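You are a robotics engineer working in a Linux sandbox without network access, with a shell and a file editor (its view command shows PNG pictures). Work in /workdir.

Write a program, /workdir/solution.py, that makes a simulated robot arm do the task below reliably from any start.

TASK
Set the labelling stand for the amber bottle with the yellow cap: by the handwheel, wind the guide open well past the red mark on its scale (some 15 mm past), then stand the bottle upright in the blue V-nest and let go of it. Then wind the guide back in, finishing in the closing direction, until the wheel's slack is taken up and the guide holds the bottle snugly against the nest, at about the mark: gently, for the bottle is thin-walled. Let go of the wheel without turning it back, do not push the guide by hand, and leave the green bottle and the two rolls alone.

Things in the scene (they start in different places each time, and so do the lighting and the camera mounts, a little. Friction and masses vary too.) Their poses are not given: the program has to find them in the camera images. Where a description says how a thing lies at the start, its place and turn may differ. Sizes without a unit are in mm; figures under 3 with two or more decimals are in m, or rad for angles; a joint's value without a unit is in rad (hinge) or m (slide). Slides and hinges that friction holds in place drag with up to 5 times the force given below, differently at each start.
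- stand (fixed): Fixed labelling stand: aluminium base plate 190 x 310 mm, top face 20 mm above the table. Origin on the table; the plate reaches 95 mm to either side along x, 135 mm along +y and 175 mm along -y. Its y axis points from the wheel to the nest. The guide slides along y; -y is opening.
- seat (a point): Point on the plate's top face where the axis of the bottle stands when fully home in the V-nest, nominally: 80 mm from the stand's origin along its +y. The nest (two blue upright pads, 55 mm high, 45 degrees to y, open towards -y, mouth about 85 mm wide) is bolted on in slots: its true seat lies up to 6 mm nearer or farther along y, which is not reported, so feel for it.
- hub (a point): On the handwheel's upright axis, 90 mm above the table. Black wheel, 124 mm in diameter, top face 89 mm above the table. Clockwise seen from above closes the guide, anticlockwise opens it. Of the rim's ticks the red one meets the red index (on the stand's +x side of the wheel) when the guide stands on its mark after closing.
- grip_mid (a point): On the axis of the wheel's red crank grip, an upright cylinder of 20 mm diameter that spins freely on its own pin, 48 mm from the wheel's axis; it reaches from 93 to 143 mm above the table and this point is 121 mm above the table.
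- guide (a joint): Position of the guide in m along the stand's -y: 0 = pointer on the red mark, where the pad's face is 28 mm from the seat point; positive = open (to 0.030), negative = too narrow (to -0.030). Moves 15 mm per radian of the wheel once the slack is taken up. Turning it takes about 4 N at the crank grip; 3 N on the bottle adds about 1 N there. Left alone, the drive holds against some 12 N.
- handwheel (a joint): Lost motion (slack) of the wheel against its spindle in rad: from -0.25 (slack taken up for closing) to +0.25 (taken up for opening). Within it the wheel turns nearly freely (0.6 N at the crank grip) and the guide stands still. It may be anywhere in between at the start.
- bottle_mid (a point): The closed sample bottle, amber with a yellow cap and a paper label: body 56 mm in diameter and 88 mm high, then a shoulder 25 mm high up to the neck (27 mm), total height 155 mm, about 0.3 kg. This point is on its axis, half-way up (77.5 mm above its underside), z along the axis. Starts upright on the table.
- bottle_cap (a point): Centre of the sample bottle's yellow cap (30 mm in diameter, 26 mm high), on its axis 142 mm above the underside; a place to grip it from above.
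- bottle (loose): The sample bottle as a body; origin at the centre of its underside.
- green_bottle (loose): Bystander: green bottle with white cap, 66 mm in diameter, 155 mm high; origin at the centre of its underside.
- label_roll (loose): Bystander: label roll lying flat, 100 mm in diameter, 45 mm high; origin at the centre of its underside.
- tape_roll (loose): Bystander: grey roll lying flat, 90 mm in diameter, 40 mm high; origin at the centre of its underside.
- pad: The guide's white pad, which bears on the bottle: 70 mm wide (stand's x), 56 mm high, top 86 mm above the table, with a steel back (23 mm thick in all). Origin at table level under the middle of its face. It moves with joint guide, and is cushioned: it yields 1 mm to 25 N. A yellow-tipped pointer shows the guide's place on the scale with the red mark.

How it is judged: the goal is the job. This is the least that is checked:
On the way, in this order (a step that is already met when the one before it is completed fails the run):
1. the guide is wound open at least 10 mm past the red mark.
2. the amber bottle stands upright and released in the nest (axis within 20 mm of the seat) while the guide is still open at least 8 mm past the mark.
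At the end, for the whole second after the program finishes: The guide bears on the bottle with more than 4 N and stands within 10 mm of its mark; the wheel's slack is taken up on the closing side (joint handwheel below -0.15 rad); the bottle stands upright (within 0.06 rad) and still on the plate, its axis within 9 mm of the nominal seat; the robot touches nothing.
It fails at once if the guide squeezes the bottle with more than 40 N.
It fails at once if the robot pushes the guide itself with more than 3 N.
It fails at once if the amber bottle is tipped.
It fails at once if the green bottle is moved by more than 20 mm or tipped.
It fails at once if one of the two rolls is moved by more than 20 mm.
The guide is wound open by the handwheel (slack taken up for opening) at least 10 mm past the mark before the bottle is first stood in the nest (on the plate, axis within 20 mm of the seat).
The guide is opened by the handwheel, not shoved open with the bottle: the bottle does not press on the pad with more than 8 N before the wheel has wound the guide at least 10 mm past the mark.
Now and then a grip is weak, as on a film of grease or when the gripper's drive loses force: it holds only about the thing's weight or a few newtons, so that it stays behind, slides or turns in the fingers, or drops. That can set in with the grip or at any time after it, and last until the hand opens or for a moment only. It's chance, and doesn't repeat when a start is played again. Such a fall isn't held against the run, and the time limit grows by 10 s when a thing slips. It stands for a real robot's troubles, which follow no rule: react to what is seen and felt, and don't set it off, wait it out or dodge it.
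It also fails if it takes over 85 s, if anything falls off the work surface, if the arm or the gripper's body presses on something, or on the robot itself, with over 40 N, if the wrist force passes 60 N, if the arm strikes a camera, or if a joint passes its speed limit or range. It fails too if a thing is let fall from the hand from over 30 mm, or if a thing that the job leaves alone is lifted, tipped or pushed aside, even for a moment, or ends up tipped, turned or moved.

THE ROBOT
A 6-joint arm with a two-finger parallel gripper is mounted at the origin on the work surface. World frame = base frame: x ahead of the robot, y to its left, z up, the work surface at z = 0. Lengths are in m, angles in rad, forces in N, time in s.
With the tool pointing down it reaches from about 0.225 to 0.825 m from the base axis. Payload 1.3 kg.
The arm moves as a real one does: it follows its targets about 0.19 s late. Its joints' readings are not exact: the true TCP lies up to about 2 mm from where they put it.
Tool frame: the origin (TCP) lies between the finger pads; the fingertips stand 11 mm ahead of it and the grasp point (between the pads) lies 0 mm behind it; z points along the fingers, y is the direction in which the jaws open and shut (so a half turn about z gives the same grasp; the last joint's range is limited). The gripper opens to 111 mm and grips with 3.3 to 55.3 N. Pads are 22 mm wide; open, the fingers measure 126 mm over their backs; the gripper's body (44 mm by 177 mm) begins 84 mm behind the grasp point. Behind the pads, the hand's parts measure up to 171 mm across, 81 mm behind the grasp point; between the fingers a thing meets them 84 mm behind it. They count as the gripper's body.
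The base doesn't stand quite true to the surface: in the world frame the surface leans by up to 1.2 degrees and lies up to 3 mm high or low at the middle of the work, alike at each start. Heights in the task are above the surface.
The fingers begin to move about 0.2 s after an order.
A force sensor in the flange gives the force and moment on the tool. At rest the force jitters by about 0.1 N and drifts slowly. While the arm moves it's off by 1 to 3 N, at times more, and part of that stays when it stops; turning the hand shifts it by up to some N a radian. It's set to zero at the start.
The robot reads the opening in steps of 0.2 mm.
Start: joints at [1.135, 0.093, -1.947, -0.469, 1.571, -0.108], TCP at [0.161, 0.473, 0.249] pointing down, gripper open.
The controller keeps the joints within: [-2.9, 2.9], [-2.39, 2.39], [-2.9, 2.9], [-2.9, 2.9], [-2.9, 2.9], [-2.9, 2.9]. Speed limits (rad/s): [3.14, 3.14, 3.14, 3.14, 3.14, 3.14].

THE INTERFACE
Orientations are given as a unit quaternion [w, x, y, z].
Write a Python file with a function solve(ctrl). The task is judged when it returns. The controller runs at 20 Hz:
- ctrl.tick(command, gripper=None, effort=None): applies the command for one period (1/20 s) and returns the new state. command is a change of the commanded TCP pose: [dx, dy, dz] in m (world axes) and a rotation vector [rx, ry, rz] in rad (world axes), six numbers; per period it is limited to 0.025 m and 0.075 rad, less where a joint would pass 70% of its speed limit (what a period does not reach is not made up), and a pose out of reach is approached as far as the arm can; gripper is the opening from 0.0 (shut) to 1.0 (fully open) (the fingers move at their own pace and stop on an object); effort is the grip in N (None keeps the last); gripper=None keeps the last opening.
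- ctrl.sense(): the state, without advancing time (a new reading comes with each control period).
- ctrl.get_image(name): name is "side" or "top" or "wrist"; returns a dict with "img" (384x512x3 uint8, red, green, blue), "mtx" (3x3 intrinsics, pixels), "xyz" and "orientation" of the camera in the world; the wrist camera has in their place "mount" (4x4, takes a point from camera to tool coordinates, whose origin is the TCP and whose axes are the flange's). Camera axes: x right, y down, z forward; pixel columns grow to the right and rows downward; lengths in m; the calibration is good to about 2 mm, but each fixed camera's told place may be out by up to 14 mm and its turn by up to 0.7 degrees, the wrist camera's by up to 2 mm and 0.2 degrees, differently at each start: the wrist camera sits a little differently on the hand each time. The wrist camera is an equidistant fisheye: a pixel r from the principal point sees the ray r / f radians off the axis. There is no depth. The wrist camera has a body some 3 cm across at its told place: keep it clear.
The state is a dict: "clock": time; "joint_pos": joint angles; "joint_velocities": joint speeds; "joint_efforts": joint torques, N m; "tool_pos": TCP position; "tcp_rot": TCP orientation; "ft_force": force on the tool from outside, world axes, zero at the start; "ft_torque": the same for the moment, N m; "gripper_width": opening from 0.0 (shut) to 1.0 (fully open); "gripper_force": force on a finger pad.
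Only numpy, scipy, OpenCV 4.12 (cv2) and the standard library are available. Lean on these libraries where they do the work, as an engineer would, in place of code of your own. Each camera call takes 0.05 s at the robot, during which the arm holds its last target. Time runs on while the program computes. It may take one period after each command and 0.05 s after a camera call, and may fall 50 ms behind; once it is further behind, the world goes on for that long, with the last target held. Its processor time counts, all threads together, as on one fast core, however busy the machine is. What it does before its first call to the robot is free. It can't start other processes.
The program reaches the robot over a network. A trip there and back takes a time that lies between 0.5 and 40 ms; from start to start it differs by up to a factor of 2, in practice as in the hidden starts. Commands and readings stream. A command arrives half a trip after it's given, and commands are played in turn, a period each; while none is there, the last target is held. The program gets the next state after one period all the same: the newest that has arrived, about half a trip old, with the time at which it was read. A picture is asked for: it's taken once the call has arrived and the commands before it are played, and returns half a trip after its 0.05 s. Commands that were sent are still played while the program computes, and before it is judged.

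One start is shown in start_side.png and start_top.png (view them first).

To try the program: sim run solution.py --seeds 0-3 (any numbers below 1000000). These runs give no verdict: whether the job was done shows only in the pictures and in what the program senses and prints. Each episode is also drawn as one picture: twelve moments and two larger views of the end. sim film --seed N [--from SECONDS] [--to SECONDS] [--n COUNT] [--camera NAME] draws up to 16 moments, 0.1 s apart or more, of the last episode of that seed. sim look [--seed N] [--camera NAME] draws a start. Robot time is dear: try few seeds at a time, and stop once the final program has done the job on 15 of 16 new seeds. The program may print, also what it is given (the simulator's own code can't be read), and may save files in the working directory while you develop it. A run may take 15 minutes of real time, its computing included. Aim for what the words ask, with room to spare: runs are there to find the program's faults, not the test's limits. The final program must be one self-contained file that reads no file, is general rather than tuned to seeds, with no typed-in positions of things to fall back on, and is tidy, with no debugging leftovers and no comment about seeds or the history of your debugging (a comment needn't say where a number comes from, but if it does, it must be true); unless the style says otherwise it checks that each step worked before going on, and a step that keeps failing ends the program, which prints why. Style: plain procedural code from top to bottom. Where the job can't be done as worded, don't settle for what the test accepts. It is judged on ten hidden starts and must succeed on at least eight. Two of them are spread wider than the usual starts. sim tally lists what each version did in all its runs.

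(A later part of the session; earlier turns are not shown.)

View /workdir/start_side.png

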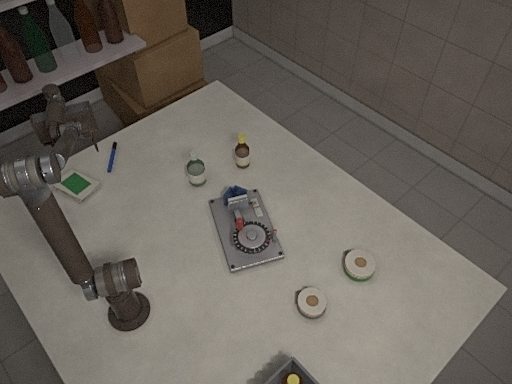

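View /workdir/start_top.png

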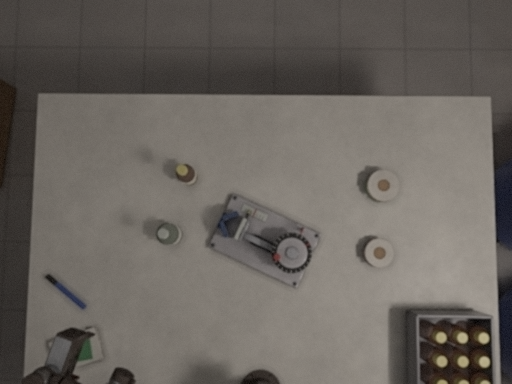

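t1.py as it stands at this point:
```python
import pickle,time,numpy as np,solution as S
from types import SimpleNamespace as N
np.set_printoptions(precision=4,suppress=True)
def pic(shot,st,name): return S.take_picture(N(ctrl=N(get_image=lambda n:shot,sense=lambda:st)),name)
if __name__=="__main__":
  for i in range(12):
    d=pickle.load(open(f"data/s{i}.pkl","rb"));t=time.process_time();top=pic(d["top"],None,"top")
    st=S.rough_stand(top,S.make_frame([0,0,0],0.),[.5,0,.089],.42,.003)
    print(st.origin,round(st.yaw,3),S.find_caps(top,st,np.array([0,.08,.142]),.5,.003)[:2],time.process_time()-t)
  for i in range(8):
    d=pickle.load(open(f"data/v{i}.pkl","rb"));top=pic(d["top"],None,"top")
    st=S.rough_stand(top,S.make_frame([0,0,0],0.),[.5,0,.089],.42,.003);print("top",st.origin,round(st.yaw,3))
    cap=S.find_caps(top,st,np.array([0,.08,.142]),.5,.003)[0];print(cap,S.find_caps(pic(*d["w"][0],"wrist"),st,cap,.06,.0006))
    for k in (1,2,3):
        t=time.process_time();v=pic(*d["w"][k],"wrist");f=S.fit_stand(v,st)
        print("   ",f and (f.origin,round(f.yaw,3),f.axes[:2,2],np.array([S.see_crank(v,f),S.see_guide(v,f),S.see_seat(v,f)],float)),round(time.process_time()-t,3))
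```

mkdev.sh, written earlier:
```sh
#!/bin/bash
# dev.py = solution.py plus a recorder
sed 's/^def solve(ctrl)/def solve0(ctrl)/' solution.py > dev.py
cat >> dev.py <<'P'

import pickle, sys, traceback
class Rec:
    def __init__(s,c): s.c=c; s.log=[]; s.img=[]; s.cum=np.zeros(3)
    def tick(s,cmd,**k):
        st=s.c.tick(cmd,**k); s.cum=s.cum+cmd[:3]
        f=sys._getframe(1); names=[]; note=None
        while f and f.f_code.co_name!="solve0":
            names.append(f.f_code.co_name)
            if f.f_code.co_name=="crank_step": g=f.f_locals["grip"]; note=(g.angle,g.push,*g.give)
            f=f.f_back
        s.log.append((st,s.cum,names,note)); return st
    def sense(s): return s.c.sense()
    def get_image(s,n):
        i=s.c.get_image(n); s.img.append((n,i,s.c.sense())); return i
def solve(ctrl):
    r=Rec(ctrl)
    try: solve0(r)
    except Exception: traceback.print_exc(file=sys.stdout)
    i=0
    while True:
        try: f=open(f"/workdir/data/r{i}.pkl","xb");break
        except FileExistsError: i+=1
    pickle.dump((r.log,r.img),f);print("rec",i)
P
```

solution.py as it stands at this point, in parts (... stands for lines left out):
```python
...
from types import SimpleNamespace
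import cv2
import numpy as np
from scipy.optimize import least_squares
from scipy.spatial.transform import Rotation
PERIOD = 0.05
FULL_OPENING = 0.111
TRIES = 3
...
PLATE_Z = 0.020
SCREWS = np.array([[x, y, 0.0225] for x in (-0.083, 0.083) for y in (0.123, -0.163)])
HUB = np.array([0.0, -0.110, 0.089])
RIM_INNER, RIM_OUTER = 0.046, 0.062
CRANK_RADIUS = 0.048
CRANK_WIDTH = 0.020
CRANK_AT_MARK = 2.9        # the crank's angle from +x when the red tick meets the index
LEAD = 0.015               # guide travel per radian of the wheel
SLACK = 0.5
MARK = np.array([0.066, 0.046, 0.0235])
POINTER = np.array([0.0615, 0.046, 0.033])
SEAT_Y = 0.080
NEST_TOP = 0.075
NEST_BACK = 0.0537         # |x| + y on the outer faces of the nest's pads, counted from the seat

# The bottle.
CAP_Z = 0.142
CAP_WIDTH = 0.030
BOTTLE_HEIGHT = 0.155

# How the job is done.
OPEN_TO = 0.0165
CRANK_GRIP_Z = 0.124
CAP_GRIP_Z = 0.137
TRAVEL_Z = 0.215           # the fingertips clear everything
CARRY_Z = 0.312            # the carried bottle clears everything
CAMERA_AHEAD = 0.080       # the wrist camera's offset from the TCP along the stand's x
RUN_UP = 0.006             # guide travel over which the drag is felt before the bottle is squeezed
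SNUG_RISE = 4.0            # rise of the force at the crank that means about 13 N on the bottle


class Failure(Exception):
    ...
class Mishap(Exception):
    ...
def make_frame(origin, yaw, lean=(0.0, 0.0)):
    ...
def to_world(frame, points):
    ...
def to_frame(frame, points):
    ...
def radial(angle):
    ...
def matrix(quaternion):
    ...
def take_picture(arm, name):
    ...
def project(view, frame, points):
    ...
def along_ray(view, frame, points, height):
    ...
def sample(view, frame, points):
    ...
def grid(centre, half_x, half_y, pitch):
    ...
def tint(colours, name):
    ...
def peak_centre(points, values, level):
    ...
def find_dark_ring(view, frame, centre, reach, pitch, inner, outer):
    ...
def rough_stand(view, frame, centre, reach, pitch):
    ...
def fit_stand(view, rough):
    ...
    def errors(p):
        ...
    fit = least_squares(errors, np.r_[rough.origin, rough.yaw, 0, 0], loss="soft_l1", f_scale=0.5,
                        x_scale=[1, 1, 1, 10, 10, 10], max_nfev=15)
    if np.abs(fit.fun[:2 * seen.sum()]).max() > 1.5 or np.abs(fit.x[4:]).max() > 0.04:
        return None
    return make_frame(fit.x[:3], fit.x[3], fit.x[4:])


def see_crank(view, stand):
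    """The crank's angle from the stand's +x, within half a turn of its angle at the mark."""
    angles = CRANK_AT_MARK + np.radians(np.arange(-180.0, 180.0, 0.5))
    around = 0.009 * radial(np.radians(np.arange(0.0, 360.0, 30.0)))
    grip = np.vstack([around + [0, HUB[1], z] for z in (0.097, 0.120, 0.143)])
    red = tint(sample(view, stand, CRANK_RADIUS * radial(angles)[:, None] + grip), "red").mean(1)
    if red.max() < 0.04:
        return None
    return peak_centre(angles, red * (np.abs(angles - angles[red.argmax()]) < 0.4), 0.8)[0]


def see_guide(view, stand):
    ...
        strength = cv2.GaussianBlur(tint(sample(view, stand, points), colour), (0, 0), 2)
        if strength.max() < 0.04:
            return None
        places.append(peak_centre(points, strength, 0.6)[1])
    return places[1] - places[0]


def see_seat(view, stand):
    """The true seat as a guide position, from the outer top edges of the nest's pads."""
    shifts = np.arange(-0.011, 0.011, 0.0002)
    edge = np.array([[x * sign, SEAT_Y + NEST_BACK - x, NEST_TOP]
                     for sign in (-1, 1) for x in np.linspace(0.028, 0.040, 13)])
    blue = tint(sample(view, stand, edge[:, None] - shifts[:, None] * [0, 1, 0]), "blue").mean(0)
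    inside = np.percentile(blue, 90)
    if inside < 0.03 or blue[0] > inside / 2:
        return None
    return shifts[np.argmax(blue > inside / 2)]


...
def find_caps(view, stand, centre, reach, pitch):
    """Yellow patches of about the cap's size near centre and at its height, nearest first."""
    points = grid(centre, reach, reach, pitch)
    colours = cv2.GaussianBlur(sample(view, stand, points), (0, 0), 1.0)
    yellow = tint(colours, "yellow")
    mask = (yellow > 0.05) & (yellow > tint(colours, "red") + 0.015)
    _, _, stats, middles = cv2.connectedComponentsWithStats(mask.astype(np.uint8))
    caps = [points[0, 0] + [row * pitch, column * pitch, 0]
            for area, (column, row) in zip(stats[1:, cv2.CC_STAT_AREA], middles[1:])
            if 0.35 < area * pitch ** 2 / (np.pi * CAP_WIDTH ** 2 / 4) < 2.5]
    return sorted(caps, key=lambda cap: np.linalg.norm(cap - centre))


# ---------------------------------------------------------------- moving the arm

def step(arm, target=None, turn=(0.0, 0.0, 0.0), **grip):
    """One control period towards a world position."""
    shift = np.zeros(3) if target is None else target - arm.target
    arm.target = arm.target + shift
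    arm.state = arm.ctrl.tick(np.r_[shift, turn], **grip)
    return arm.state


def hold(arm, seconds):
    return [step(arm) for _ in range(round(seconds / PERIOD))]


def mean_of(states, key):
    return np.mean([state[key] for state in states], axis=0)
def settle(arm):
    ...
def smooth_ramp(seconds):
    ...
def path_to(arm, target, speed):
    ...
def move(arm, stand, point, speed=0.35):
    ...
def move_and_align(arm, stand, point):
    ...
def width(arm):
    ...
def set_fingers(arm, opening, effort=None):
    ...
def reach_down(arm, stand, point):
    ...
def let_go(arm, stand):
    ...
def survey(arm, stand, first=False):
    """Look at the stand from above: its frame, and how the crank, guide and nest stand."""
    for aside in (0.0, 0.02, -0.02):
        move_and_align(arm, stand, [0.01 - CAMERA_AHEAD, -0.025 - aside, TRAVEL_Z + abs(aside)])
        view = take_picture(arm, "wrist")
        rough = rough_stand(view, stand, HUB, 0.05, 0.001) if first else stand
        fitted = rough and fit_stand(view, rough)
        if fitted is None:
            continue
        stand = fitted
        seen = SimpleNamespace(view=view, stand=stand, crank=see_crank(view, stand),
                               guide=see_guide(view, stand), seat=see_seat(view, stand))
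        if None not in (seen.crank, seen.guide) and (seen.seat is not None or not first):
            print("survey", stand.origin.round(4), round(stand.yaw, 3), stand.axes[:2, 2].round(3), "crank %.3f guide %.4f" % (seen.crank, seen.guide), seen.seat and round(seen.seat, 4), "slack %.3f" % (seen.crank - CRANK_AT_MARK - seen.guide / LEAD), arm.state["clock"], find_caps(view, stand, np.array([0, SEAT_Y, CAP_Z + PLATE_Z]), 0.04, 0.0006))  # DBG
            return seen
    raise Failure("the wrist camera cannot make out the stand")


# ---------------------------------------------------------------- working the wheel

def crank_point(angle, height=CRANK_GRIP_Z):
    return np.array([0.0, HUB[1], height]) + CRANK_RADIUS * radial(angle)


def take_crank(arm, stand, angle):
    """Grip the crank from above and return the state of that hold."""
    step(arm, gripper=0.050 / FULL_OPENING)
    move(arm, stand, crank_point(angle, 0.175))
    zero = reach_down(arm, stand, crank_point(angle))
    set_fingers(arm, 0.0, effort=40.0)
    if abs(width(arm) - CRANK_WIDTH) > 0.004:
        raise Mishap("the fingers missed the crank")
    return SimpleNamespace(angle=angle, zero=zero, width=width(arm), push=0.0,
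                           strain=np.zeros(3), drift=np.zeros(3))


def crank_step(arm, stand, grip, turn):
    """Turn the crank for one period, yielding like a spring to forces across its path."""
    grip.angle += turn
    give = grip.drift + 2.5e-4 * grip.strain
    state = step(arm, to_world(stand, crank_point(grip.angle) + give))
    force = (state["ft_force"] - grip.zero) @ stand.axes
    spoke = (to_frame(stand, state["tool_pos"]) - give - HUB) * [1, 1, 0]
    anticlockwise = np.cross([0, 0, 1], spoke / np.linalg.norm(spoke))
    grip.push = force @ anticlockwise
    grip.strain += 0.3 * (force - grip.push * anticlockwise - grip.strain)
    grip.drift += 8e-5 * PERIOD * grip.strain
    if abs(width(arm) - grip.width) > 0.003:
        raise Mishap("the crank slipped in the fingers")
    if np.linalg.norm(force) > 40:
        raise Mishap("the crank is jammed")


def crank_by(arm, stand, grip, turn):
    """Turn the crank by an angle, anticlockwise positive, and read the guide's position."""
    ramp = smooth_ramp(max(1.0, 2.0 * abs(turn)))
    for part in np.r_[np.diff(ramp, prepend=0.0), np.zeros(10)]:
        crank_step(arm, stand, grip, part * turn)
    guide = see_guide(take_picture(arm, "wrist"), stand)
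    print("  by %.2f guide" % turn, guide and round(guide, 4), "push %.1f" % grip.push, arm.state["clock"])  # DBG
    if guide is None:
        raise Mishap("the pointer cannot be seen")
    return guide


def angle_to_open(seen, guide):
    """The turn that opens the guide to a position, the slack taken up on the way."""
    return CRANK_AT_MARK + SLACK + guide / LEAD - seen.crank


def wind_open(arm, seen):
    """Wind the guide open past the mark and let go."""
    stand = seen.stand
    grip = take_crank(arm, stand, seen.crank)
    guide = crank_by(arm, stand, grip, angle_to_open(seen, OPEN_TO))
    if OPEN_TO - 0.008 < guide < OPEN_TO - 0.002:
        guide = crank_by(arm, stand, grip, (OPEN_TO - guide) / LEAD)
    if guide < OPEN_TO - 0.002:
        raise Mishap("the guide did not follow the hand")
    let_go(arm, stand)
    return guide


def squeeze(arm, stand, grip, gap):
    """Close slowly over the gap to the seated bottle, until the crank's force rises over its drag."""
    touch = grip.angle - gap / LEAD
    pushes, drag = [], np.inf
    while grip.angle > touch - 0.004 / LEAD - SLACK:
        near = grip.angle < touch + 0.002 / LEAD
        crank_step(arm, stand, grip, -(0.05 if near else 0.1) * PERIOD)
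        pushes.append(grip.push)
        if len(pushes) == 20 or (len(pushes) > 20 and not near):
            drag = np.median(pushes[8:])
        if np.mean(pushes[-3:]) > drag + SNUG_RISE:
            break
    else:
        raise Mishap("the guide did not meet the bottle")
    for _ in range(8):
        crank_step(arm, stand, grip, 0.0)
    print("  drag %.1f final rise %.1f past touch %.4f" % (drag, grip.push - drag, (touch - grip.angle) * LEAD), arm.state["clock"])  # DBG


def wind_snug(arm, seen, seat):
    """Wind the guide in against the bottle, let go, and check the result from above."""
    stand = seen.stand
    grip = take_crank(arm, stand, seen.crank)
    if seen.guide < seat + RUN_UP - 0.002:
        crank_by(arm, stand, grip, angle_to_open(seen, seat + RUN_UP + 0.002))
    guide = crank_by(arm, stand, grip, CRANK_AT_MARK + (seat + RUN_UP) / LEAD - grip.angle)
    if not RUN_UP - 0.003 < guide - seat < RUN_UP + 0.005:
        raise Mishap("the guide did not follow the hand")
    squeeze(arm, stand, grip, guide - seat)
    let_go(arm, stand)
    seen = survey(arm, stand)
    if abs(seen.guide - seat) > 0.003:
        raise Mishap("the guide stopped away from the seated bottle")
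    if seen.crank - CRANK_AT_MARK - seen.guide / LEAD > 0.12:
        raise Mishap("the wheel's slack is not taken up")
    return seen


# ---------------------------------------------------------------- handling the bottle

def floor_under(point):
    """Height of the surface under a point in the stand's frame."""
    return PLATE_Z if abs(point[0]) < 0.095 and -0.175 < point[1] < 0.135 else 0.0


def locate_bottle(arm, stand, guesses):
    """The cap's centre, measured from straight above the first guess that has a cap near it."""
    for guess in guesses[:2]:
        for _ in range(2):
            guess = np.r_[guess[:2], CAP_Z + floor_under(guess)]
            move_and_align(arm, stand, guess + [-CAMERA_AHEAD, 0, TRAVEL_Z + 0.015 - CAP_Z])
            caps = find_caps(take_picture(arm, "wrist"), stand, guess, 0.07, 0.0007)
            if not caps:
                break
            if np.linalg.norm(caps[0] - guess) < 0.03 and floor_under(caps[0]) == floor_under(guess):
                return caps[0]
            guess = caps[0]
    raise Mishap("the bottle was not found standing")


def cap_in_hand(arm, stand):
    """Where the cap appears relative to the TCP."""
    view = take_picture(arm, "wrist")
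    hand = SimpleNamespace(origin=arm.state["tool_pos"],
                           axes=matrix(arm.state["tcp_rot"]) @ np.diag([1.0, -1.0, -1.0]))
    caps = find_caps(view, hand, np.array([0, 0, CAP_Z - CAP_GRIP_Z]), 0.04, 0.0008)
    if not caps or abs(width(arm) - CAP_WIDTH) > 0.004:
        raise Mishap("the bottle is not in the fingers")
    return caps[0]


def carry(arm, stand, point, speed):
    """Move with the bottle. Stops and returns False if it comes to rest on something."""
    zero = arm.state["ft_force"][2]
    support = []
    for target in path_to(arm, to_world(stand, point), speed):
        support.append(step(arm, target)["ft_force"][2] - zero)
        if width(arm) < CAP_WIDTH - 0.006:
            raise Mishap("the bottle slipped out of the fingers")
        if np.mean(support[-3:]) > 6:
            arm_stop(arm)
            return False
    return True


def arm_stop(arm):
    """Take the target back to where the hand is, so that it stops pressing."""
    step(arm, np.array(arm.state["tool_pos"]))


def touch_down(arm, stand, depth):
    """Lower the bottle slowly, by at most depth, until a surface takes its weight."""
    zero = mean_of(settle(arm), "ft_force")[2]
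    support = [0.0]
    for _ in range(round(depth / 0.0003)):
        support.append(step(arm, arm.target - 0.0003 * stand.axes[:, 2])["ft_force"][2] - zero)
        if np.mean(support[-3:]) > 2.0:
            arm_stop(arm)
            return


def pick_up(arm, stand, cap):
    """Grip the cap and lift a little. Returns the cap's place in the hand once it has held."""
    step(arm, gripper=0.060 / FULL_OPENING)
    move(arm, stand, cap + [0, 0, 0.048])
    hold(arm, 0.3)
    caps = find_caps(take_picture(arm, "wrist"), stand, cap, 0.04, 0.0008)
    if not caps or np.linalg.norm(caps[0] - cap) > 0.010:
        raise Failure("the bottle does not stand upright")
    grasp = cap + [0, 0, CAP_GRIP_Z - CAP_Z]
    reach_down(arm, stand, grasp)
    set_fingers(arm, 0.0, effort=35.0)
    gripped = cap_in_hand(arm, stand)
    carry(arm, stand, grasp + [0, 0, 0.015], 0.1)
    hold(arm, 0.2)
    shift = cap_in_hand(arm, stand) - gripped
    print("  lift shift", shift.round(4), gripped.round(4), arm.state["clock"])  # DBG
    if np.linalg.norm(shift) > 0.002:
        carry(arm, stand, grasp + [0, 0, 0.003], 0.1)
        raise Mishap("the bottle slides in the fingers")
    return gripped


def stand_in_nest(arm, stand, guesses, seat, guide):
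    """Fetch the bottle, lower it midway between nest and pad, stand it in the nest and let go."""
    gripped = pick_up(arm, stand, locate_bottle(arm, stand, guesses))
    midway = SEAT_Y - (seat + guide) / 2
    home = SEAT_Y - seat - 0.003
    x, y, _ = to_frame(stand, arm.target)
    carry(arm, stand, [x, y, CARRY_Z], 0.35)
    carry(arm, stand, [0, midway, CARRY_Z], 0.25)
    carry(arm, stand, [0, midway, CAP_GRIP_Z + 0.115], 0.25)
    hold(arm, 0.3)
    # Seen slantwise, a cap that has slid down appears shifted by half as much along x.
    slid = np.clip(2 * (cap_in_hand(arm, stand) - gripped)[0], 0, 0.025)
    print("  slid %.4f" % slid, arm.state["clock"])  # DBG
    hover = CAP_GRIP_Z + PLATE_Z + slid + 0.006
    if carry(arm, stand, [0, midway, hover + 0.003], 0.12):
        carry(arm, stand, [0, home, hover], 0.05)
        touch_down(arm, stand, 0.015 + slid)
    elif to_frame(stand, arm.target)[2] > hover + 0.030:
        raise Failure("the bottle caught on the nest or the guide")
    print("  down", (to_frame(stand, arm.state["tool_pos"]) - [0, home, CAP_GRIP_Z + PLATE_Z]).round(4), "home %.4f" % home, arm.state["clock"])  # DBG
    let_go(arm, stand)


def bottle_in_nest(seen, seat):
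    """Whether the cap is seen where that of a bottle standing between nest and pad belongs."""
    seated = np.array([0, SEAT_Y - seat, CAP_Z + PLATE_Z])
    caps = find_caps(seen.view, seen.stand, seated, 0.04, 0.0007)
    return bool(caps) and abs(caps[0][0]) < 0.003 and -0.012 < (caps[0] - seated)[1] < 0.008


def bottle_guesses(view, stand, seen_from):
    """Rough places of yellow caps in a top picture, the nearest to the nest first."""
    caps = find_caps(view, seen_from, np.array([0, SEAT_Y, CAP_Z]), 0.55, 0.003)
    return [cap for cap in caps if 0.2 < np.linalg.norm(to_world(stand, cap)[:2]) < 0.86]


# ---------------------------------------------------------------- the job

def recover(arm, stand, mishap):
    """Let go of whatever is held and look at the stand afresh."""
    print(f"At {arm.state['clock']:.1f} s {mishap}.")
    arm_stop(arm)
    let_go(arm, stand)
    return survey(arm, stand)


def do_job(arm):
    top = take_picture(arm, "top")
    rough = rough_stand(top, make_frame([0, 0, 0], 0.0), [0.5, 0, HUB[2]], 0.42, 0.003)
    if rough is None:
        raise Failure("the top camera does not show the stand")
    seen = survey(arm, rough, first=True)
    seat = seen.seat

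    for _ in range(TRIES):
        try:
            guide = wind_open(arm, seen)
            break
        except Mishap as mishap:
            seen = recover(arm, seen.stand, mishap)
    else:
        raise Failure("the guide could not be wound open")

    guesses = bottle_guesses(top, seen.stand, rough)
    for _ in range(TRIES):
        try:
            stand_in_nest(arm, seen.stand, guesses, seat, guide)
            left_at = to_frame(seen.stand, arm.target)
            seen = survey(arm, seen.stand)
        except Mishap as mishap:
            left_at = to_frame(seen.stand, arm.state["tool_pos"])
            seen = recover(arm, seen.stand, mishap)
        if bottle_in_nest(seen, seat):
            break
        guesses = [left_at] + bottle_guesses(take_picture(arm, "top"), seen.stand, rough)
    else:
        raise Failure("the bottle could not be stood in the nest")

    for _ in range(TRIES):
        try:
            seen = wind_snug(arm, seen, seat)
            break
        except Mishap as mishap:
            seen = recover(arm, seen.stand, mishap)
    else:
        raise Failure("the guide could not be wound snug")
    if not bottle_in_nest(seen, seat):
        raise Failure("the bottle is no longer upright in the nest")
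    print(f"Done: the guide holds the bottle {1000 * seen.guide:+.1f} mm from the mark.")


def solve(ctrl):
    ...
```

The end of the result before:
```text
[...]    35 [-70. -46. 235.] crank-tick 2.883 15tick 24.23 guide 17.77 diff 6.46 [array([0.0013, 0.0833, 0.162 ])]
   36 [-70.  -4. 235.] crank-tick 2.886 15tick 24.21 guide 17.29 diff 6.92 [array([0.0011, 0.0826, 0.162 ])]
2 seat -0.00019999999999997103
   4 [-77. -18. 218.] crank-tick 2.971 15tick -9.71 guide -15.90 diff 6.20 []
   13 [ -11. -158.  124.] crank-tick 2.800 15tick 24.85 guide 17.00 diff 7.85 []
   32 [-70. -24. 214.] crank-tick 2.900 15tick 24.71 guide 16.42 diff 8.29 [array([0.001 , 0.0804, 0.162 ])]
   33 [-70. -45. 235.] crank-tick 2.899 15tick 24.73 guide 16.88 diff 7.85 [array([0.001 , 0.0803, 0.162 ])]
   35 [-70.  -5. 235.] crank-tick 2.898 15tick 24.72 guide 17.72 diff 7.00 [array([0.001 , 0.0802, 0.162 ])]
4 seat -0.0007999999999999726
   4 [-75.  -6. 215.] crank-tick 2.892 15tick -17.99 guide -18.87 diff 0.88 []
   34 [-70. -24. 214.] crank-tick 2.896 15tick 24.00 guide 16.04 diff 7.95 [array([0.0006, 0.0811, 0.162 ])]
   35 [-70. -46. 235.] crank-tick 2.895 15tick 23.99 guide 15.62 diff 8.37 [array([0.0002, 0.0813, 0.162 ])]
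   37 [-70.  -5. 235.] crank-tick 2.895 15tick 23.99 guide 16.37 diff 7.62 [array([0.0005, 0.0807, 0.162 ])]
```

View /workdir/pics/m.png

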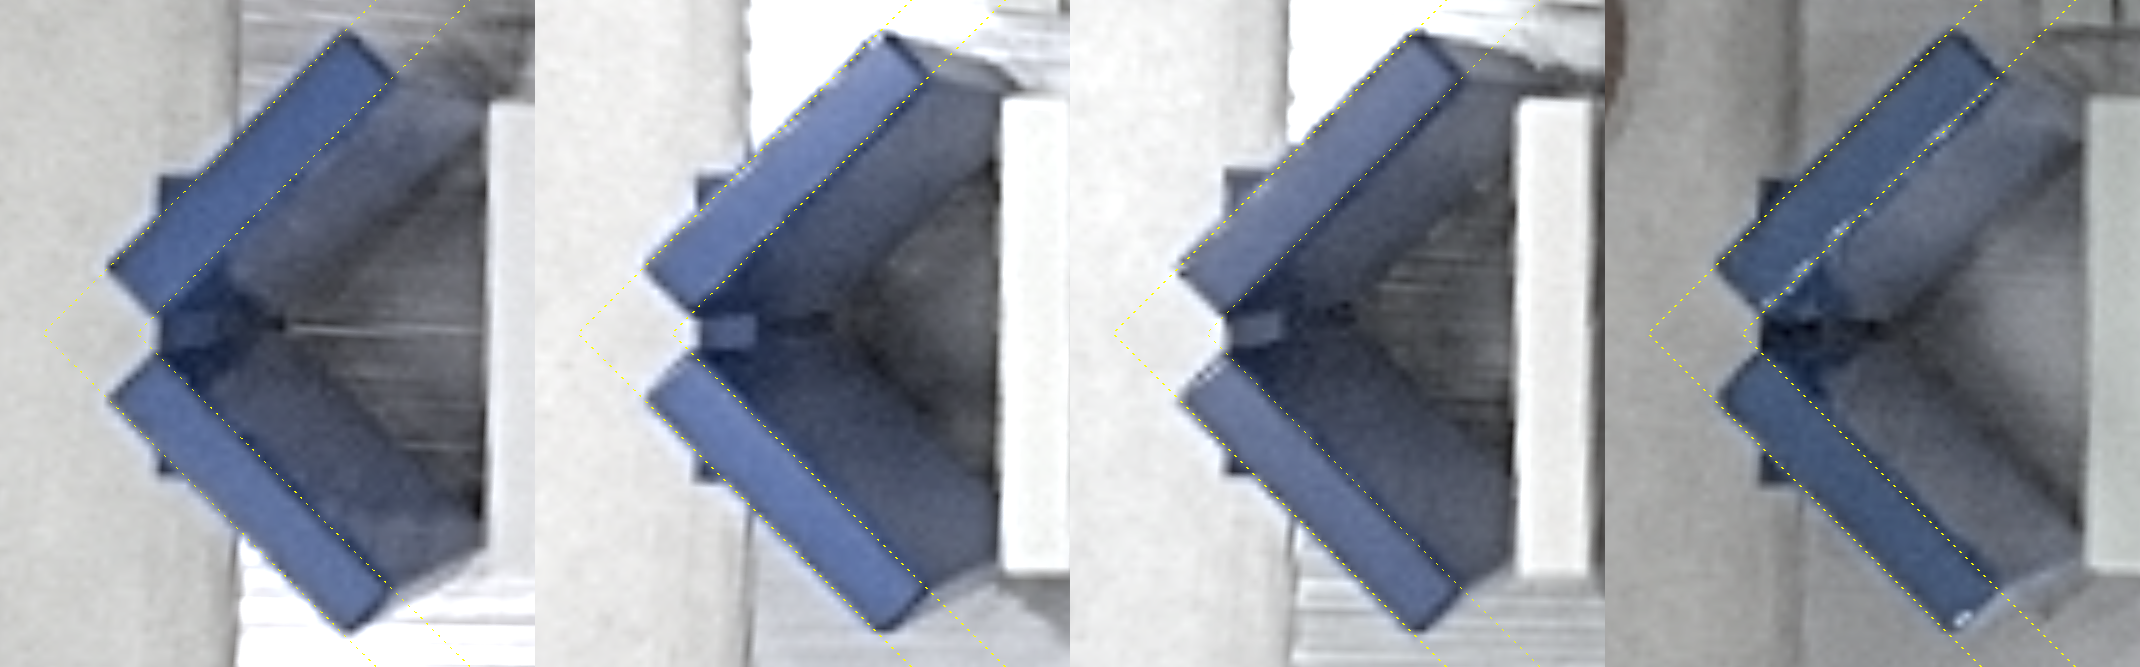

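```bash
cd /workdir; python3 - <<'E'
s=open("solution.py").read()
def rep(a,b):
    global s
    assert s.count(a)==1,a
    s=s.replace(a,b)
def between(a,b,new):
    global s
    i,j=s.index(a),s.index(b);s=s[:i]+new+s[j:]
rep("MARK = np.array([0.066, 0.046, 0.0235])","MARK = np.array([0.074, 0.046, 0.0235])      # its outer end, which the pointer never covers")
rep("NEST_BACK = 0.0537 ","NEST_BACK = 0.0547 ")
rep("OPEN_TO = 0.0165\n","OPEN_TO = 0.016\nCRANK_EFFORT = 40.0\nCAP_EFFORT = 35.0\n")
between("def see_crank","def see_seat",'''def see_tick(view, stand, expected):
    """The crank's angle from the stand's +x, read off the rim's red tick near an expected angle."""
    angles = expected + np.arange(-0.6, 0.6, 0.004)
    ticks = HUB + radial(angles - CRANK_AT_MARK)[:, None] * np.linspace(0.049, 0.058, 6)[:, None]
    red = tint(sample(view, stand, ticks), "red").mean(1)
    return peak_centre(angles, red, 0.5)[0] if red.max() > 0.04 else None


def see_crank(view, stand):
    """The crank's angle, roughly from the red grip and then finely from the red tick."""
    angles = CRANK_AT_MARK + np.radians(np.arange(-180.0, 180.0))
    around = 0.009 * radial(np.radians(np.arange(0.0, 360.0, 30.0)))
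    grip = np.vstack([around + [0, HUB[1], z] for z in (0.097, 0.120, 0.143)])
    red = tint(sample(view, stand, CRANK_RADIUS * radial(angles)[:, None] + grip), "red").mean(1)
    return see_tick(view, stand, angles[red.argmax()]) if red.max() > 0.04 else None


def see_guide(view, stand):
    """How far the pointer stands past the red mark, positive when open."""
    places = []
    for points, colour in ((grid(POINTER, 0.009, 0.035, 0.0004), "yellow"),
                           (grid(MARK, 0.003, 0.008, 0.0004), "red")):
        strength = cv2.GaussianBlur(tint(sample(view, stand, points), colour), (0, 0), 2)
        if strength.max() < 0.035:
            return None
        places.append(peak_centre(points, strength, 0.6)[1])
    return places[1] - places[0]


''')
rep('''    return sorted(caps, key=lambda cap: np.linalg.norm(cap - centre))
''','''    return sorted(caps, key=lambda cap: np.linalg.norm(cap - centre))


def lone_caps(top, stand):
    """Caps in the top picture that have bare table round them, unlike those of crated bottles."""
    table = np.median(sample(top, stand, grid(0.0, 0.3, 0.3, 0.02)))
    ring = radial(np.radians(np.arange(0.0, 360.0, 10.0)))[:, None] * [[0.06], [0.08]]
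    return [cap for cap in find_caps(top, stand, np.array([0, SEAT_Y, CAP_Z]), 0.6, 0.003)
            if np.percentile(sample(top, stand, cap + ring), 35) > 0.55 * table
            and 0.2 < np.linalg.norm(to_world(stand, cap)[:2]) < 0.86]


def bottle_in_nest(seen, seat):
    """Whether the cap is seen where that of a bottle standing between nest and pad belongs."""
    seated = np.array([0, SEAT_Y - seat, CAP_Z + PLATE_Z])
    caps = find_caps(seen.view, seen.stand, seated, 0.04, 0.0007)
    return bool(caps) and abs(caps[0][0]) < 0.003 and -0.010 < (caps[0] - seated)[1] < 0.008
''')
rep('''    arm.target = arm.target + shift
''','''    shift *= min(1.0, 0.024 / max(np.linalg.norm(shift), 1e-9))
    arm.target = arm.target + shift
''')
rep('''def hold(arm, seconds):''','''def stop_pressing(arm):
    """Take the target back to where the hand is."""
    step(arm, np.array(arm.state["tool_pos"]))


def hold(arm, seconds):''')
rep('''> 10:
            raise''','''> 10:
            stop_pressing(arm)
            raise''')
between("def take_crank","# ---------------------------------------------------------------- the job",'''def take_crank(arm, stand, angle):
    """Grip the crank from above and return the state of that hold."""
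    step(arm, gripper=0.050 / FULL_OPENING)
    move(arm, stand, crank_point(angle, 0.175))
    zero = reach_down(arm, stand, crank_point(angle))
    set_fingers(arm, 0.0, CRANK_EFFORT)
    if abs(width(arm) - CRANK_WIDTH) > 0.004:
        raise Mishap("the fingers missed the crank")
    return SimpleNamespace(ordered=angle, felt=angle, seen=angle, zero=zero, width=width(arm),
                           push=0.0, strain=np.zeros(3), drift=np.zeros(3))


def crank_step(arm, stand, grip, turn):
    """Turn the crank for one period, yielding like a spring to forces across its path."""
    grip.ordered += turn
    give = grip.drift + 2.5e-4 * grip.strain
    state = step(arm, to_world(stand, crank_point(grip.ordered) + give))
    force = (state["ft_force"] - grip.zero) @ stand.axes
    x, y, _ = to_frame(stand, state["tool_pos"]) - give - HUB
    grip.felt = np.unwrap([grip.ordered, np.arctan2(y, x)])[1]
    anticlockwise = radial(grip.felt + np.pi / 2)
    grip.push = force @ anticlockwise
    grip.strain += 0.3 * (force - grip.push * anticlockwise - grip.strain)
    grip.drift += 8e-5 * PERIOD * grip.strain
    if abs(width(arm) - grip.width) > 0.003:
        raise Mishap("the crank slipped in the fingers")
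    if np.linalg.norm(grip.strain) > 25 or abs(grip.push) > 35:
        stop_pressing(arm)
        raise Mishap("the crank resists too hard")


def read_dials(arm, stand, grip):
    """Look at the held wheel: note its angle and return the guide's position on the scale."""
    view = take_picture(arm, "wrist")
    stand = fit_stand(view, stand) or stand
    grip.seen, guide = see_tick(view, stand, grip.felt), see_guide(view, stand)
    print("  dials", np.round([grip.ordered, grip.felt, grip.seen or 0, 15 * ((grip.seen or 0) - 2.9), 1000 * (guide or 0), grip.push], 2), arm.state["clock"])  # DBG
    if grip.seen is None or guide is None:
        raise Mishap("the wheel's tick or the pointer is not where it should be")
    return guide


def crank_to(arm, stand, grip, angle):
    """Turn the wheel until it is seen at an angle, and return the guide's position."""
    for _ in range(TRIES):
        turn = angle - grip.seen
        ramp = smooth_ramp(max(1.0, 2.0 * abs(turn)))
        for part in np.r_[np.diff(ramp, prepend=0.0), np.zeros(8)]:
            crank_step(arm, stand, grip, part * turn)
        guide = read_dials(arm, stand, grip)
        if (angle - grip.seen) * np.sign(turn) < 0.1:
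            return guide
    raise Mishap("the wheel did not follow the hand")


def closing_angle(guide):
    """The crank's angle for a position of the guide, with the slack taken up for closing."""
    return CRANK_AT_MARK + guide / LEAD


def wind_open(arm, seen):
    """Wind the guide open past the mark and let go."""
    grip = take_crank(arm, seen.stand, seen.crank)
    if crank_to(arm, seen.stand, grip, closing_angle(OPEN_TO) + SLACK) < OPEN_TO - 0.003:
        raise Mishap("the guide did not open with the wheel")
    let_go(arm, seen.stand)


def squeeze(arm, stand, grip, seat):
    """Close slowly on the bottle until the force at the crank has risen over the drive's drag."""
    touch = closing_angle(seat) + grip.felt - grip.seen
    last = grip.ordered - (grip.felt - touch) - 0.6
    pushes, drag = [], np.inf
    while np.mean(pushes[-3:] or 0.0) < drag + SNUG_RISE:
        if grip.ordered < last:
            raise Mishap("the guide did not meet the bottle")
        near = grip.felt < touch + 0.0025 / LEAD
        crank_step(arm, stand, grip, -(0.06 if near else 0.11) * PERIOD)
        pushes.append(grip.push)
        if len(pushes) == 20 or (len(pushes) > 20 and not near):
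            drag = np.median(pushes[8:])
    for _ in range(6):
        crank_step(arm, stand, grip, 0.0)
    print("  drag %.1f final rise %.1f past touch %.4f" % (drag, grip.push - drag, (touch - grip.felt) * LEAD), arm.state["clock"])  # DBG


def wind_snug(arm, seen, seat):
    """Wind the guide in against the bottle, let go, and check the result from above."""
    stand = seen.stand
    grip = take_crank(arm, stand, seen.crank)
    if min(seen.guide, (seen.crank - CRANK_AT_MARK) * LEAD) < seat + RUN_UP - 0.001:
        crank_to(arm, stand, grip, closing_angle(seat + RUN_UP + 0.002) + SLACK)
    if crank_to(arm, stand, grip, closing_angle(seat + RUN_UP)) > seat + RUN_UP + 0.005:
        raise Mishap("the guide did not close with the wheel")
    squeeze(arm, stand, grip, seat)
    read_dials(arm, stand, grip)
    let_go(arm, stand)
    seen = survey(arm, stand)
    if seen.crank - grip.seen > 0.06:
        raise Mishap("the wheel turned back")
    if abs(seen.crank - closing_angle(seat)) > 0.003 / LEAD:
        raise Mishap("the guide stopped away from the seated bottle")
    return seen


# ---------------------------------------------------------------- handling the bottle

def floor_under(point):
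    """Height of the surface under a point in the stand's frame."""
    return PLATE_Z if abs(point[0]) < 0.095 and -0.175 < point[1] < 0.135 else 0.0


def locate_bottle(arm, stand, guesses):
    """The cap's centre, measured from straight above the first guess that has a cap near it."""
    for guess in guesses[:2]:
        for _ in range(2):
            guess = np.r_[guess[:2], CAP_Z + floor_under(guess)]
            move_and_align(arm, stand, guess + [-CAMERA_AHEAD, 0, TRAVEL_Z + 0.015 - CAP_Z])
            caps = find_caps(take_picture(arm, "wrist"), stand, guess, 0.08, 0.0007)
            if not caps:
                break
            cap = caps[0]
            if np.linalg.norm(cap - guess) < 0.03 and floor_under(cap) == floor_under(guess):
                return cap
            guess = cap
    raise Mishap("the bottle was not found")


def check_holding(arm):
    if width(arm) < CAP_WIDTH - 0.006:
        raise Mishap("the bottle slipped out of the fingers")


def grip_is_weak(arm):
    return arm.state["gripper_force"] < CAP_EFFORT / 2


def cap_in_hand(arm):
    """Where the cap appears along the hand's x, or None if it is not seen."""
    view = take_picture(arm, "wrist")
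    check_holding(arm)
    hand = SimpleNamespace(origin=arm.state["tool_pos"],
                           axes=matrix(arm.state["tcp_rot"]) @ np.diag([1.0, -1.0, -1.0]))
    caps = find_caps(view, hand, np.array([0, 0, CAP_Z - CAP_GRIP_Z]), 0.04, 0.0008)
    return caps[0][0] if caps else None


def slide_since(arm, gripped):
    """How far the cap has slid down; the slanting view shows half of that as a shift along x."""
    now = cap_in_hand(arm)
    print("  slide", gripped and round(gripped, 4), now and round(now, 4), arm.state["gripper_force"], arm.state["clock"])  # DBG
    return 0.0 if None in (gripped, now) else np.clip(2 * (now - gripped), 0.0, 0.025)


def carry(arm, stand, point, speed):
    for target in path_to(arm, to_world(stand, point), speed):
        step(arm, target)
        check_holding(arm)


def lower(arm, stand, point, speed):
    """Carry the bottle down to a point. Returns False if it comes to rest on something first."""
    zero = arm.state["ft_force"][2]
    support = [0.0, 0.0]
    for target in path_to(arm, to_world(stand, point), speed):
        support.append(step(arm, target)["ft_force"][2] - zero)
        check_holding(arm)
        if np.mean(support[-3:]) > 6:
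            stop_pressing(arm)
            return False
    return True


def touch_down(arm, stand, depth):
    """Lower the bottle slowly, by at most depth, until a surface takes its weight."""
    zero = mean_of(settle(arm), "ft_force")[2]
    support = [0.0, 0.0]
    for _ in range(round(depth / 0.0003)):
        support.append(step(arm, arm.target - 0.0003 * stand.axes[:, 2])["ft_force"][2] - zero)
        if np.mean(support[-3:]) > 2.0:
            break
    stop_pressing(arm)


def put_back(arm, stand, grasp, reason):
    """Set the bottle down where it was picked up, to be gripped afresh."""
    x, y, _ = to_frame(stand, arm.target)
    if np.hypot(x - grasp[0], y - grasp[1]) > 0.005:
        carry(arm, stand, [x, y, CARRY_Z], 0.3)
        carry(arm, stand, [grasp[0], grasp[1], CARRY_Z], 0.25)
    lower(arm, stand, grasp + [0, 0, 0.001], 0.2)
    hold(arm, 0.3)
    raise Mishap(reason)


def pick_up(arm, stand, cap):
    """Grip the cap and lift the bottle clear. Returns where the cap first sat in the hand."""
    step(arm, gripper=0.060 / FULL_OPENING)
    move(arm, stand, cap + [0, 0, 0.048])
    hold(arm, 0.3)
    # Only a cap at the expected height appears at the same place from this second viewpoint.
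    caps = find_caps(take_picture(arm, "wrist"), stand, cap, 0.04, 0.0008)
    if not caps or np.linalg.norm(caps[0] - cap) > 0.012:
        raise Failure("the bottle does not stand upright")
    grasp = cap + [0, 0, CAP_GRIP_Z - CAP_Z]
    reach_down(arm, stand, grasp)
    set_fingers(arm, 0.0, CAP_EFFORT)
    if abs(width(arm) - CAP_WIDTH) > 0.004:
        raise Mishap("the fingers missed the cap")
    gripped = cap_in_hand(arm)
    carry(arm, stand, grasp + [0, 0, 0.015], 0.1)
    hold(arm, 0.2)
    if slide_since(arm, gripped) > 0.003:
        put_back(arm, stand, grasp, "the bottle slides in the fingers")
    for target in path_to(arm, to_world(stand, [cap[0], cap[1], CARRY_Z]), 0.35):
        if grip_is_weak(arm):
            put_back(arm, stand, grasp, "the grip on the bottle is weak")
        step(arm, target)
    return grasp, gripped


def stand_in_nest(arm, stand, guesses, seat):
    """Fetch the bottle, lower it midway between nest and pad, stand it in the nest and let go."""
    grasp, gripped = pick_up(arm, stand, locate_bottle(arm, stand, guesses))
    midway = SEAT_Y - (seat + OPEN_TO) / 2
    home = SEAT_Y - seat - 0.002
    carry(arm, stand, [0, midway, CARRY_Z], 0.25)
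    carry(arm, stand, [0, midway, CAP_GRIP_Z + 0.110], 0.25)
    hold(arm, 0.2)
    slid = slide_since(arm, gripped)
    hover = CAP_GRIP_Z + PLATE_Z + slid + 0.006
    if lower(arm, stand, [0, midway, hover + 0.003], 0.11):
        carry(arm, stand, [0, home, hover], 0.05)
        touch_down(arm, stand, 0.013 + slid)
    elif to_frame(stand, arm.target)[2] > CAP_GRIP_Z + PLATE_Z + 0.035:
        put_back(arm, stand, grasp, "the bottle caught on the nest or the guide")
    print("  down", (to_frame(stand, arm.state["tool_pos"]) - [0, home, CAP_GRIP_Z + PLATE_Z]).round(4), "home %.4f" % home, arm.state["clock"])  # DBG
    let_go(arm, stand)


''')
rep('''Returns where the cap first sat in the hand."""''','''Returns the grasp point and the cap's place in hand."""''')
rep("    arm_stop(arm)\n","")
rep("guide = wind_open(arm, seen)","wind_open(arm, seen)")
rep("    guesses = bottle_guesses(top, seen.stand, rough)\n","")
rep('''    seen = survey(arm, rough, first=True)
''','''    guesses = lone_caps(top, rough)
    if not guesses:
        raise Failure("the top camera does not show the amber bottle")
    seen = survey(arm, rough, first=True)
''')
rep("guesses, seat, guide)","guesses, seat)")
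rep('bottle_guesses(take_picture(arm, "top"), seen.stand, rough)','lone_caps(take_picture(arm, "top"), rough)')
rep('''    print(f"Done: the guide holds the bottle {1000 * seen.guide:+.1f} mm from the mark.")''','''    guide = (seen.crank - CRANK_AT_MARK) * LEAD
    print(f"Done: the guide holds the bottle {1000 * guide:+.1f} mm from the mark.")''')
rep('''"crank %.3f guide %.4f" % (seen.crank, seen.guide), seen.seat and round(seen.seat, 4), "slack %.3f" % (seen.crank - CRANK_AT_MARK - seen.guide / LEAD)''','''"crank %.3f guide %.4f" % (seen.crank, seen.guide), first and round(seen.seat, 4)''')
open("solution.py","w").write(s)
E
sed -i 's/note=(g.angle/note=(g.ordered/' mkdev.sh; ./mkdev.sh
python3 - <<'E'
from t1 import *
for p in [f"s{i}" for i in range(12)]:
    d=pickle.load(open(f"data/{p}.pkl","rb"));top=pic(d["top"],None,"top");st=S.rough_stand(top,S.make_frame([0,0,0],0.),[.5,0,.089],.42,.003)
    table=np.median(S.sample(top,st,S.grid(0.,.3,.3,.02)));ring=S.radial(np.radians(np.arange(0.,360,10)))[:,None]*[[.06],[.08]]
    print(S.lone_caps(top,st),[round(float(np.percentile(S.sample(top,st,c+ring),35)/table),2) for c in S.find_caps(top,st,np.array([0,.08,.142]),.6,.003)])
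E
sim run dev.py --seeds 4-7
```

```text
[array([-0.1985,  0.1931,  0.142 ])] [0.96]
[array([0.0073, 0.3394, 0.142 ])] [1.09, 0.27, 0.27, 0.26, 0.25, 0.24, 0.29, 0.25, 0.32]
[array([-0.0528,  0.2757,  0.142 ])] [1.01, 0.34, 0.31, 0.32, 0.31, 0.28, 0.26]
[array([-0.1246,  0.3322,  0.142 ])] [1.07]
[array([0.0567, 0.1969, 0.142 ])] [0.94]
[array([0.0372, 0.3261, 0.142 ])] [1.1, 0.32, 0.28, 0.28, 0.24, 0.26, 0.21]
[array([0.1482, 0.257 , 0.142 ])] [0.9, 0.39, 0.34, 0.36, 0.34, 0.32, 0.31, 0.29]
[array([-0.1728,  0.1952,  0.142 ])] [0.91]
[array([0.1039, 0.1992, 0.142 ])] [0.91, 0.49, 0.46, 0.42, 0.35, 0.42, 0.4, 0.38, 0.49]
[array([0.1236, 0.4333, 0.142 ])] [1.16, 0.35, 0.32, 0.33, 0.29, 0.31, 0.29]
[array([-0.0428,  0.2903,  0.142 ])] [0.98, 0.38, 0.32, 0.28]
[array([-0.1299,  0.2387,  0.142 ])] [0.92, 0.33]
seed 4: ran (51.78 s, 0.05 s of it while the program computed)
  peaks (forces smoothed over 0.04 s; joint_speed as a share of its limit): {'wrist_N': 12.32, 'joint_speed': 0.31}
  printed:
    survey [ 0.574   0.034  -0.0009] -0.156 [-0.001 -0.021] crank 2.250 guide -0.0157 0.001 3.8 []
      dials [ 4.47  4.47  4.49 23.8  15.31 -4.62] 12.7333
      slide -0.0015 -0.0015 35.0016063451767 21.2583
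      slide -0.0015 -0.0023 35.00189781188965 24.5917
      down [0.001  0.0006 0.    ] home 0.0770 28.1917
    survey [ 0.5743  0.034  -0.001 ] -0.156 [-0.004 -0.021] crank 4.475 guide 0.0157 False 31.975 [array([0.00159102, 0.08022158, 0.162     ])]
      dials [3.37 3.47 3.47 8.55 7.68 4.2 ] 39.1083
      dials [3.26 3.27 3.26 5.45 4.28 4.48] 40.5917
      drag 4.6 final rise 5.1 past touch 0.0010 47.2917
      dials [ 2.81  2.91  2.9   0.07 -1.07  9.71] 47.375
    survey [ 0.574   0.0341 -0.001 ] -0.156 [-0.    -0.021] crank 2.920 guide 0.0009 False 50.4083 [array([4.29193900e-05, 8.14904139e-02, 1.62000000e-01])]
    Done: the guide holds the bottle +0.3 mm from the mark.
    rec 7
seed 5: ran (63.73 s, 0.06 s of it while the program computed)
  peaks (forces smoothed over 0.04 s; joint_speed as a share of its limit): {'wrist_N': 14.04, 'joint_speed': 0.36}
  printed:
    survey [ 0.4959 -0.0278 -0.0017] 0.047 [-0.003 -0.016] crank 1.686 guide -0.0245 0.0008 4.0 []
      dials [ 4.47  4.45  4.46 23.47 17.04 -5.07] 13.5333
      slide -0.0042 0.0002 19.660404324531555 22.45
    At 23.1 s the bottle slides in the fingers.
    survey [ 0.4958 -0.0277 -0.0017] 0.047 [-0.002 -0.016] crank 4.463 guide 0.0159 False 27.7333 []
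      slide -0.0039 -0.004 35.00185729275472 34.5917
      slide -0.0039 -0.0038 35.001700926140984 38.825
      down [ 0.0014  0.0001 -0.0004] home 0.0772 42.475
    survey [ 0.4959 -0.0277 -0.0016] 0.048 [-0.003 -0.017] crank 4.461 guide 0.0155 False 46.1 [array([0.00163407, 0.07950588, 0.162     ])]
      dials [3.35 3.41 3.4  7.52 8.78 4.22] 53.1333
      drag 4.0 final rise 4.6 past touch 0.0002 59.1833
      dials [2.84 2.95 2.94 0.62 0.14 8.64] 59.2667
    survey [ 0.4956 -0.0277 -0.0014] 0.048 [ 0.    -0.015] crank 2.957 guide 0.0027 False 62.35 [array([1.60032827e-05, 8.08836274e-02, 1.62000000e-01])]
    Done: the guide holds the bottle +0.9 mm from the mark.
    rec 9
seed 6: ran (52.2 s, 0.06 s of it while the program computed)
  peaks (forces smoothed over 0.04 s; joint_speed as a share of its limit): {'wrist_N': 12.86, 'joint_speed': 0.34}
  printed:
    survey [ 0.5331 -0.0144  0.0014] 0.327 [-0.003 -0.019] crank 1.865 guide -0.0158 -0.0018 4.125 []
      dials [ 4.47  4.44  4.44 23.14 16.63 -4.39] 13.2667
      slide -0.0024 -0.0024 34.998512864112854 22.0
      slide -0.0024 -0.0025 34.998409152030945 26.0417
      down [0.0015 0.0002 0.0002] home 0.0798 29.6417
    survey [ 0.5331 -0.0142  0.0014] 0.327 [-0.   -0.02] crank 4.455 guide 0.0146 False 33.1833 [array([0.00122998, 0.08193895, 0.162     ])]
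      dials [3.18 3.19 3.19 4.4  4.33 4.81] 40.125
      drag 4.6 final rise 4.6 past touch 0.0012 47.425
      dials [ 2.62  2.7   2.71 -2.91 -3.19  9.14] 47.525
    survey [ 0.5333 -0.0142  0.0012] 0.327 [-0.003 -0.021] crank 2.712 guide -0.0033 False 50.825 [array([1.37477412e-04, 8.39029274e-02, 1.62000000e-01])]
    Done: the guide holds the bottle -2.8 mm from the mark.
    rec 6
seed 7: ran (51.87 s, 0.05 s of it while the program computed)
  peaks (forces smoothed over 0.04 s; joint_speed as a share of its limit): {'wrist_N': 11.69, 'joint_speed': 0.3}
  printed:
    survey [ 6.456e-01 -1.070e-02  1.000e-04] -0.112 [ 0.006 -0.015] crank 2.139 guide -0.0145 -0.005 3.95 []
      dials [ 4.47  4.47  4.48 23.74 16.61 -4.2 ] 12.5333
      slide -0.0016 -0.0015 35.00109136104584 21.225
      slide -0.0016 -0.0015 35.00080347061157 25.1083
      down [ 0.0005 -0.0007  0.0001] home 0.0830 28.7083
    survey [ 6.455e-01 -1.060e-02 -1.000e-04] -0.111 [ 0.006 -0.016] crank 4.477 guide 0.0161 False 32.3917 [array([5.45059718e-05, 8.57876221e-02, 1.62000000e-01])]
      dials [ 2.97  3.    2.98  1.15 -1.49  4.22] 40.1833
      drag 4.9 final rise 4.3 past touch 0.0000 47.3833
      dials [ 2.4   2.59  2.56 -5.03 -4.83  9.2 ] 47.4667
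    survey [ 6.456e-01 -1.050e-02  3.000e-04] -0.111 [ 0.006 -0.017] crank 2.579 guide -0.0048 False 50.5 [array([-0.00050603,  0.08648113,  0.162     ])]
    Done: the guide holds the bottle -4.8 mm from the mark.
    rec 8
seed 4 drawn, picture: /workdir/pics/film_30_4.png
seed 5 drawn, picture: /workdir/pics/film_30_5.png
seed 6 drawn, picture: /workdir/pics/film_30_6.png
seed 7 drawn, picture: /workdir/pics/film_30_7.png
4 run
```

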